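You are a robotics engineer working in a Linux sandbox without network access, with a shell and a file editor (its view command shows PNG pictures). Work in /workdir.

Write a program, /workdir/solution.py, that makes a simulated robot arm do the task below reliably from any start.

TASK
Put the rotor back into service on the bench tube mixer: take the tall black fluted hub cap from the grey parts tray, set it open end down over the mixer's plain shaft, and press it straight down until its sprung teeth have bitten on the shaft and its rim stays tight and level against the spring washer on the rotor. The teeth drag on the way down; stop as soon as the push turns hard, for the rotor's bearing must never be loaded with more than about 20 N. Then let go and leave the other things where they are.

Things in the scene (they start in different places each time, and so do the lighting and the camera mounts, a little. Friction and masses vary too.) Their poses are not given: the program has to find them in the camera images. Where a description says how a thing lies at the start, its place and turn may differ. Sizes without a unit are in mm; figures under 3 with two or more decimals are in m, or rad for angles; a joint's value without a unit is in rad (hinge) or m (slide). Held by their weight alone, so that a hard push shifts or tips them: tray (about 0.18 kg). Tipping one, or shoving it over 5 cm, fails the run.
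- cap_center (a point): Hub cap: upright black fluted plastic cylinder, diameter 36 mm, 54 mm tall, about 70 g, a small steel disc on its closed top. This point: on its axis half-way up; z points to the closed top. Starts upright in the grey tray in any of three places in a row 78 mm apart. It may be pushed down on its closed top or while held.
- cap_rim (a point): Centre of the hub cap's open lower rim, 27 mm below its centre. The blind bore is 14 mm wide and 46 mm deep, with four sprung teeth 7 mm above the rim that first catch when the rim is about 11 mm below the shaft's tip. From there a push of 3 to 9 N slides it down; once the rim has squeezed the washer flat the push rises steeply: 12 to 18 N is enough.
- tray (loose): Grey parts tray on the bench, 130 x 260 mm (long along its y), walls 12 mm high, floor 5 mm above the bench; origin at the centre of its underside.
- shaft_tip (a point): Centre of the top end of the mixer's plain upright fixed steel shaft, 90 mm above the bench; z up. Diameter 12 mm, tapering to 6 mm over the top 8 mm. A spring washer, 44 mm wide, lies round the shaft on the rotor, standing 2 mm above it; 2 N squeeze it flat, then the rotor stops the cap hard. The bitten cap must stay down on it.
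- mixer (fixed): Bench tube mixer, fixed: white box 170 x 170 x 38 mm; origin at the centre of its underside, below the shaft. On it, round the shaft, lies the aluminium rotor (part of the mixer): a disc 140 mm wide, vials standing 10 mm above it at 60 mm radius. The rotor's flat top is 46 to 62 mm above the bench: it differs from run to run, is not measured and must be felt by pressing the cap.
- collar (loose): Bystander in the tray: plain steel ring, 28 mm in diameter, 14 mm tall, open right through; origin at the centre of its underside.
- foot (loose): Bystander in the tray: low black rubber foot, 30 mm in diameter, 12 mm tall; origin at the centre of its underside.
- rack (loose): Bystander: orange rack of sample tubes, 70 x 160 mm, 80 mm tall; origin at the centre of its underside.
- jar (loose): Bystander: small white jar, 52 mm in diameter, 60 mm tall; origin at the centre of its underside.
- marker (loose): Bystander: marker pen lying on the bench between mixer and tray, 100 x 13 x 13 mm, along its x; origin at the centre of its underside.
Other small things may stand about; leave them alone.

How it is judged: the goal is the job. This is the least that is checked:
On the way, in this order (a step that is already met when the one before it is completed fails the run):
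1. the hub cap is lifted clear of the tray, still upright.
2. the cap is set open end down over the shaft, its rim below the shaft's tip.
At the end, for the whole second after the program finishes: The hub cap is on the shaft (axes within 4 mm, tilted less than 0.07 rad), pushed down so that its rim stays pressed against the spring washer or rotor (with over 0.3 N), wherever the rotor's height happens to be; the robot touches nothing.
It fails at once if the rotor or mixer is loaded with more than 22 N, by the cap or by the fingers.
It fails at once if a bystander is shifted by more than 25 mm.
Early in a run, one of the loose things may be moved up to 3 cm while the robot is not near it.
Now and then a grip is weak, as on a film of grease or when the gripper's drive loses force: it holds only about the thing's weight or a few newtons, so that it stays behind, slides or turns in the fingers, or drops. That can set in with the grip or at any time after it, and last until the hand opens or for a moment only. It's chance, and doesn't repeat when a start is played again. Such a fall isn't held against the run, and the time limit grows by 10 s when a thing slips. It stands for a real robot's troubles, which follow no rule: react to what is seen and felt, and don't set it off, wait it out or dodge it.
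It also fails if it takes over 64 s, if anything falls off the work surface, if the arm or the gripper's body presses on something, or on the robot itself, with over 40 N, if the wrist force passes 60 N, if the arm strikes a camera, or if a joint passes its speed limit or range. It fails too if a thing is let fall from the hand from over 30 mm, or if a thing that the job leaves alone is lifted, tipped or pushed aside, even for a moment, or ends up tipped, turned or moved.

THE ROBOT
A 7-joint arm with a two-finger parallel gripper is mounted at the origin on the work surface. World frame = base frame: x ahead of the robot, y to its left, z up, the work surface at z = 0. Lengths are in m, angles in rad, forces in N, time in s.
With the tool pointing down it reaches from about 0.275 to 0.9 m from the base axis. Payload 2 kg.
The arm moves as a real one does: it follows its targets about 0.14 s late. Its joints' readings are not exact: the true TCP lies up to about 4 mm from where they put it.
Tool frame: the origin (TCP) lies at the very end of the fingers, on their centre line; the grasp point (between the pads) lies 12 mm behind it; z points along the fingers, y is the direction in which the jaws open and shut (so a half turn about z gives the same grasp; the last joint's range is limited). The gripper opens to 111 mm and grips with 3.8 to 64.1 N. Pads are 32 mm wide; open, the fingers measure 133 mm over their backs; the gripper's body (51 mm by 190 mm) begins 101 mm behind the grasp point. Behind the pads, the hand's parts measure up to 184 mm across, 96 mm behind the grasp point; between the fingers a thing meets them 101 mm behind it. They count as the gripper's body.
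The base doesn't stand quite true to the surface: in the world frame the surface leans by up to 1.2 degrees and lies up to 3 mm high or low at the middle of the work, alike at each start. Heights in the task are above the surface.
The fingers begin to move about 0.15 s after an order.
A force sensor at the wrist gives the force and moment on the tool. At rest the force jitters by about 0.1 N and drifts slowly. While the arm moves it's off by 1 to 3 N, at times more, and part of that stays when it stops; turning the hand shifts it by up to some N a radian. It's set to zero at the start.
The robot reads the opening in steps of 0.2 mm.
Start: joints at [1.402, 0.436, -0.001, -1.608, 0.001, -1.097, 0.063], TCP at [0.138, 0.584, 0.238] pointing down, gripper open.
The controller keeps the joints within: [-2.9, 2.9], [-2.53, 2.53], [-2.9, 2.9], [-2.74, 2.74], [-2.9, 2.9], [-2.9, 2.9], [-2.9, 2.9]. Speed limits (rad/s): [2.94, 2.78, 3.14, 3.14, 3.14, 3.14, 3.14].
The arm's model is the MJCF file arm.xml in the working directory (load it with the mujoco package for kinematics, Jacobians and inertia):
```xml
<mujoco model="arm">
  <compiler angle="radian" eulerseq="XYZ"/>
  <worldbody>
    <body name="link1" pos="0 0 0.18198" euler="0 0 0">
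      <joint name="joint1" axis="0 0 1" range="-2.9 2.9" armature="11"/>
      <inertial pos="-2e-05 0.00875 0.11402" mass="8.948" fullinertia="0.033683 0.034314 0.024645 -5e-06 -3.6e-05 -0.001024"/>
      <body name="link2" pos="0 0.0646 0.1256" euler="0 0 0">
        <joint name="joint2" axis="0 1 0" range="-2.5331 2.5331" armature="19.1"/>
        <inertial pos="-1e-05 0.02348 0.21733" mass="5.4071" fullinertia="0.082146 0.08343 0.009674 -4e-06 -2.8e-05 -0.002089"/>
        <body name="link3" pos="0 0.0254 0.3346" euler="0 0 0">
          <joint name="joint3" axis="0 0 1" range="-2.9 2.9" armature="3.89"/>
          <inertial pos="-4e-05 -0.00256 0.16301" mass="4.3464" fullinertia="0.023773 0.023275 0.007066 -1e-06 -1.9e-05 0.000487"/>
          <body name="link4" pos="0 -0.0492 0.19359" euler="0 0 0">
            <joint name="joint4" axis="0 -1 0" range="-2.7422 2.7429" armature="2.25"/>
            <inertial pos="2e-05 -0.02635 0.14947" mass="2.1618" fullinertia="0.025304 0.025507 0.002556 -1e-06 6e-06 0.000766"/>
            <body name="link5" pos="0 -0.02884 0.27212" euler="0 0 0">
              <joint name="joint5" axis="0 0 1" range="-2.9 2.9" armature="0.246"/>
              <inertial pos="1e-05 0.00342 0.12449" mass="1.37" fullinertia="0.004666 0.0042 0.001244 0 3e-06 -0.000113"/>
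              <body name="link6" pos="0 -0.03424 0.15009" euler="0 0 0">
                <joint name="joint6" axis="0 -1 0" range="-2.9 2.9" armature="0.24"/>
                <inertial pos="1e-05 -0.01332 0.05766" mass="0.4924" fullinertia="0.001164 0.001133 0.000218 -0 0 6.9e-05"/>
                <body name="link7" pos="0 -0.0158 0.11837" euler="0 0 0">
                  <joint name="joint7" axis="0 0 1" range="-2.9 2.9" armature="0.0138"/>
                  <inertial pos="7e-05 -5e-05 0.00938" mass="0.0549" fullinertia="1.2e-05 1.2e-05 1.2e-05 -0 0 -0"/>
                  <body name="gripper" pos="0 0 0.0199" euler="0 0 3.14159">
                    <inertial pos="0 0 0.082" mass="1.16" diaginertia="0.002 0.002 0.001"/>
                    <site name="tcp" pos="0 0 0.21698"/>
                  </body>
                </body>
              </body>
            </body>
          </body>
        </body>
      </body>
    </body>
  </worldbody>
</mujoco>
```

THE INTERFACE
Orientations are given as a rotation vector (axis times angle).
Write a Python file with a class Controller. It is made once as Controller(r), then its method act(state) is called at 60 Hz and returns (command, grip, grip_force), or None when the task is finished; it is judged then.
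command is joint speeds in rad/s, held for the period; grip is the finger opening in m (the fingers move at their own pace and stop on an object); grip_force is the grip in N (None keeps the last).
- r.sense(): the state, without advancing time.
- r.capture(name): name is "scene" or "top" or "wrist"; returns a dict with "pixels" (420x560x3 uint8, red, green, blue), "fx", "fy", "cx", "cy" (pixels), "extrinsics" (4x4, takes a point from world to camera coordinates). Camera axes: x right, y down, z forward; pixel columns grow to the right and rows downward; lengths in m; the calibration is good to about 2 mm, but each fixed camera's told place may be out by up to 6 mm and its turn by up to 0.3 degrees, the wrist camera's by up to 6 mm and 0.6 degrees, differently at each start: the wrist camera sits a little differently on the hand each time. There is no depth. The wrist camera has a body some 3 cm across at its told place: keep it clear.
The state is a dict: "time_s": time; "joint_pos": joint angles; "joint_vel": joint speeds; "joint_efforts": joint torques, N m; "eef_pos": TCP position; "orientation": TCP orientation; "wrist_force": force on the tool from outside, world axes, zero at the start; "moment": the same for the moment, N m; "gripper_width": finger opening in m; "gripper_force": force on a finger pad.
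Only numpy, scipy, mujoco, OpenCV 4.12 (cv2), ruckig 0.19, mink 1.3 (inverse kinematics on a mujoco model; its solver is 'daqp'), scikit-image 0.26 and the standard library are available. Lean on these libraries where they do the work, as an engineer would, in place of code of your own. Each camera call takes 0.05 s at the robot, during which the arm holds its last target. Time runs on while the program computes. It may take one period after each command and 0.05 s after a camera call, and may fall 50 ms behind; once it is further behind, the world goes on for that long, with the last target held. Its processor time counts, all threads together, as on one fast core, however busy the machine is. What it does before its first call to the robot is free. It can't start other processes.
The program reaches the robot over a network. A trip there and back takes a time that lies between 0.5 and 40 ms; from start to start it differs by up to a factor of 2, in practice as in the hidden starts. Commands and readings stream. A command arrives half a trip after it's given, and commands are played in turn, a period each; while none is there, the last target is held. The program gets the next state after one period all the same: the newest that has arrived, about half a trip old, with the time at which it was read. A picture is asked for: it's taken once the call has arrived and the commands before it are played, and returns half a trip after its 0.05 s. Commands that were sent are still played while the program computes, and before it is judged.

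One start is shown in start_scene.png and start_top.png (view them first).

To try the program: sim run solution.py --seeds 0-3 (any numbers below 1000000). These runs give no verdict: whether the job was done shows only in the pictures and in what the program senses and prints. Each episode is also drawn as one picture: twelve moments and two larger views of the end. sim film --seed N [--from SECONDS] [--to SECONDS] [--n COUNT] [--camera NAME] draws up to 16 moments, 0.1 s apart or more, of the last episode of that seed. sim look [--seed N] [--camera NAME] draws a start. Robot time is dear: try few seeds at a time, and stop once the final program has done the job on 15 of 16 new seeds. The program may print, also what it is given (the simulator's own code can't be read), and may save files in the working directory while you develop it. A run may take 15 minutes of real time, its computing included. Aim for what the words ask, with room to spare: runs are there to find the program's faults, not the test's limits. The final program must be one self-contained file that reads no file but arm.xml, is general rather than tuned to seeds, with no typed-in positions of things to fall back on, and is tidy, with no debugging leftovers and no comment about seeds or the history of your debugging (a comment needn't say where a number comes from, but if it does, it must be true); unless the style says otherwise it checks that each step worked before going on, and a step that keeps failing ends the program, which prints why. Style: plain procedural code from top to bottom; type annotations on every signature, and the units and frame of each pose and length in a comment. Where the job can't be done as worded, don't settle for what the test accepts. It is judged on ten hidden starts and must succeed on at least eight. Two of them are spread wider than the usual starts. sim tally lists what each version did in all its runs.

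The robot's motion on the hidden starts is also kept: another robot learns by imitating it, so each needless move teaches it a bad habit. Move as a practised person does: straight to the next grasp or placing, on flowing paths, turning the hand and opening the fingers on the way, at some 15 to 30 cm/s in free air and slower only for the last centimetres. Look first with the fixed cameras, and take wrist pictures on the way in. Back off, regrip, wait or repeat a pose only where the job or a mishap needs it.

View /workdir/start_scene.png

View /workdir/start_top.png

```bash
cd /workdir; ls -la; sim --help; sim run --help; sim look --help; sim film --help; nproc; python -V
```

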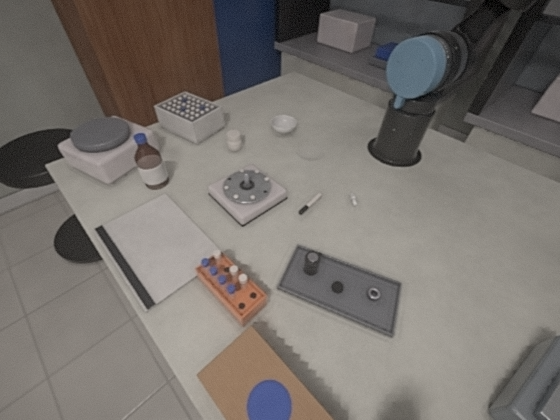

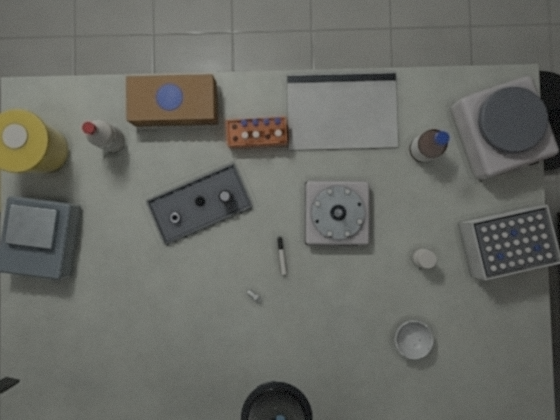

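```text
total 616
drwxr-xr-x  3 agent agent   4096 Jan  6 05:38 .
drwxr-xr-x 23 root  root    4096 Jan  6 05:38 ..
-rw-r--r--  1 agent agent   2414 Jan  1  1970 arm.xml
drwxr-xr-x  2 agent agent   4096 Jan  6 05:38 pics
-rw-r--r--  1 agent agent 316865 Jan  1  1970 start_scene.png
-rw-r--r--  1 agent agent 292394 Jan  1  1970 start_top.png
usage: sim [-h] {run,look,film,tally} ...

positional arguments:
  {run,look,film,tally}

options:
  -h, --help            show this help message and exit
usage: sim run [-h] [--seeds SEEDS] [--film] program

positional arguments:
  program

options:
  -h, --help     show this help message and exit
  --seeds SEEDS
  --film
usage: sim look [-h] [--seed SEED] [--camera CAMERA]

options:
  -h, --help       show this help message and exit
  --seed SEED
  --camera CAMERA
usage: sim film [-h] [--seed SEED] [--from START] [--to STOP] [--n N]
                [--camera CAMERA]

options:
  -h, --help       show this help message and exit
  --seed SEED
  --from START
  --to STOP
  --n N
  --camera CAMERA
4
Python 3.13.15
```

```bash
cd /workdir; ls -la . pics; mkdir -p dev; cat > probe0.py <<'E'
import numpy as np, pickle, time, os
class Controller:
    def __init__(s,r):
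        d={n:r.capture(n) for n in ("scene","top","wrist")}
        d['state']=r.sense()
        k=len([f for f in os.listdir('dev') if f.startswith('s0_')])
        pickle.dump(d,open(f'dev/s0_{time.time():.3f}.pkl','wb'))
        np.set_printoptions(precision=4,suppress=True)
        for n in ("scene","top","wrist"):
            c=d[n]; print(n,{k:v for k,v in c.items() if k not in('pixels','extrinsics')}); print(np.linalg.inv(c['extrinsics']))
        print(d['state'])
    def act(s,st): return None
E
sim run probe0.py --seeds 0-1; ls dev pics; sim look --seed 2 --camera wrist; sim tally
```

```text
.:
total 616
drwxr-xr-x  3 agent agent   4096 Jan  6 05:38 .
drwxr-xr-x 23 root  root    4096 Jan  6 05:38 ..
-rw-r--r--  1 agent agent   2414 Jan  1  1970 arm.xml
drwxr-xr-x  2 agent agent   4096 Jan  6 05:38 pics
-rw-r--r--  1 agent agent 316865 Jan  1  1970 start_scene.png
-rw-r--r--  1 agent agent 292394 Jan  1  1970 start_top.png

pics:
total 8
drwxr-xr-x 2 agent agent 4096 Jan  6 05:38 .
drwxr-xr-x 3 agent agent 4096 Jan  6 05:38 ..
seed 0: ran (1.46 s)
  peaks (forces smoothed over 0.04 s; joint_speed as a share of its limit): {'wrist_N': 0.02, 'joint_speed': 0.0}
  printed:
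    scene {'fx': 278.6794125402861, 'fy': 278.6794125402861, 'cx': 276.0518921653252, 'cy': 208.42374895106371}
    [[-0.7086  0.5188 -0.4783  0.9149]
     [ 0.7055  0.5322 -0.4679  0.3023]
     [ 0.0118 -0.669  -0.7432  0.618 ]
     [ 0.      0.      0.      1.    ]]
    top {'fx': 451.2691820675804, 'fy': 451.2691820675804, 'cx': 284.1533561547575, 'cy': 208.15992033953168}
    [[-0.0073 -0.9984  0.0562  0.5151]
     [-0.9999  0.0069 -0.0074 -0.0457]
     [ 0.007  -0.0563 -0.9984  1.2216]
     [ 0.      0.      0.      1.    ]]
    wrist {'fx': 419.1676194028578, 'fy': 419.1676194028578, 'cx': 279.8202172629831, 'cy': 211.51488710617636}
    [[ 0.973  -0.2256 -0.049   0.1476]
     [-0.2309 -0.9498 -0.211   0.6498]
     [ 0.0011  0.2166 -0.9763  0.4352]
     [ 0.      0.      0.      1.    ]]
    {'time_s': 0.1583, 'joint_pos': array([ 1.4024,  0.4363, -0.0011, -1.609 ,  0.0007, -1.0971,  0.063 ]), 'joint_vel': array([ 0.    , -0.0001, -0.0003,  0.0001,  0.0007,  0.0002,  0.0005]), 'joint_efforts': array([ -0.4105, -44.4954,  -2.1801,  14.0174,  -0.7232,   0.021 ,
            -0.0034]), 'eef_pos': array([0.1382, 0.5834, 0.2382]), 'orientation': array([ 2.464 ,  1.9482, -0.0012]), 'wrist_force': array([-0.1032,  0.0919, -0.1531]), 'moment': array([-0.0076,  0.0046, -0.0065]), 'gripper_force': 0.0, 'gripper_width': 0.111168}
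seed 1: ran (1.45 s)
  peaks (forces smoothed over 0.04 s; joint_speed as a share of its limit): {'wrist_N': 0.02, 'joint_speed': 0.0}
  printed:
    scene {'fx': 278.6794125402861, 'fy': 278.6794125402861, 'cx': 276.0518921653252, 'cy': 208.42374895106371}
    [[-0.6701  0.5427 -0.5064  0.9173]
     [ 0.7422  0.4983 -0.4482  0.2807]
     [ 0.0091 -0.6762 -0.7367  0.5797]
     [ 0.      0.      0.      1.    ]]
    top {'fx': 451.2691820675804, 'fy': 451.2691820675804, 'cx': 284.1533561547575, 'cy': 208.15992033953168}
    [[-0.0201 -0.9976  0.0662  0.4979]
     [-0.9998  0.0199 -0.004  -0.035 ]
     [ 0.0027 -0.0662 -0.9978  1.2428]
     [ 0.      0.      0.      1.    ]]
    wrist {'fx': 419.1676194028578, 'fy': 419.1676194028578, 'cx': 279.8202172629831, 'cy': 211.51488710617636}
    [[ 0.973  -0.2256 -0.049   0.1476]
     [-0.2309 -0.9498 -0.211   0.6498]
     [ 0.0011  0.2166 -0.9763  0.4352]
     [ 0.      0.      0.      1.    ]]
    {'time_s': 0.15, 'joint_pos': array([ 1.4024,  0.4363, -0.0011, -1.609 ,  0.0007, -1.0971,  0.063 ]), 'joint_vel': array([-0.    , -0.0008, -0.0001, -0.0001, -0.0003, -0.0006,  0.    ]), 'joint_efforts': array([ -0.4243, -44.4631,  -2.1631,  14.0115,  -0.7525,   0.0429,
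             0.008 ]), 'eef_pos': array([0.1382, 0.5834, 0.2382]), 'orientation': array([ 2.464 ,  1.9482, -0.0012]), 'wrist_force': array([ 0.0785, -0.0075, -0.0095]), 'moment': array([-0.0154,  0.0097, -0.0092]), 'gripper_force': 0.0, 'gripper_width': 0.111168}
2 run
dev:
s0_1799214525.234.pkl
s0_1799214525.238.pkl

pics:
picture: /workdir/pics/look_1.png
version 1, probe0.py: 2 runs, on seeds 0-1; peak wrist force 0 N, highest fall 0 mm, largest shift of a thing to be left alone 0 mm
The program as it stands hasn't run.
```

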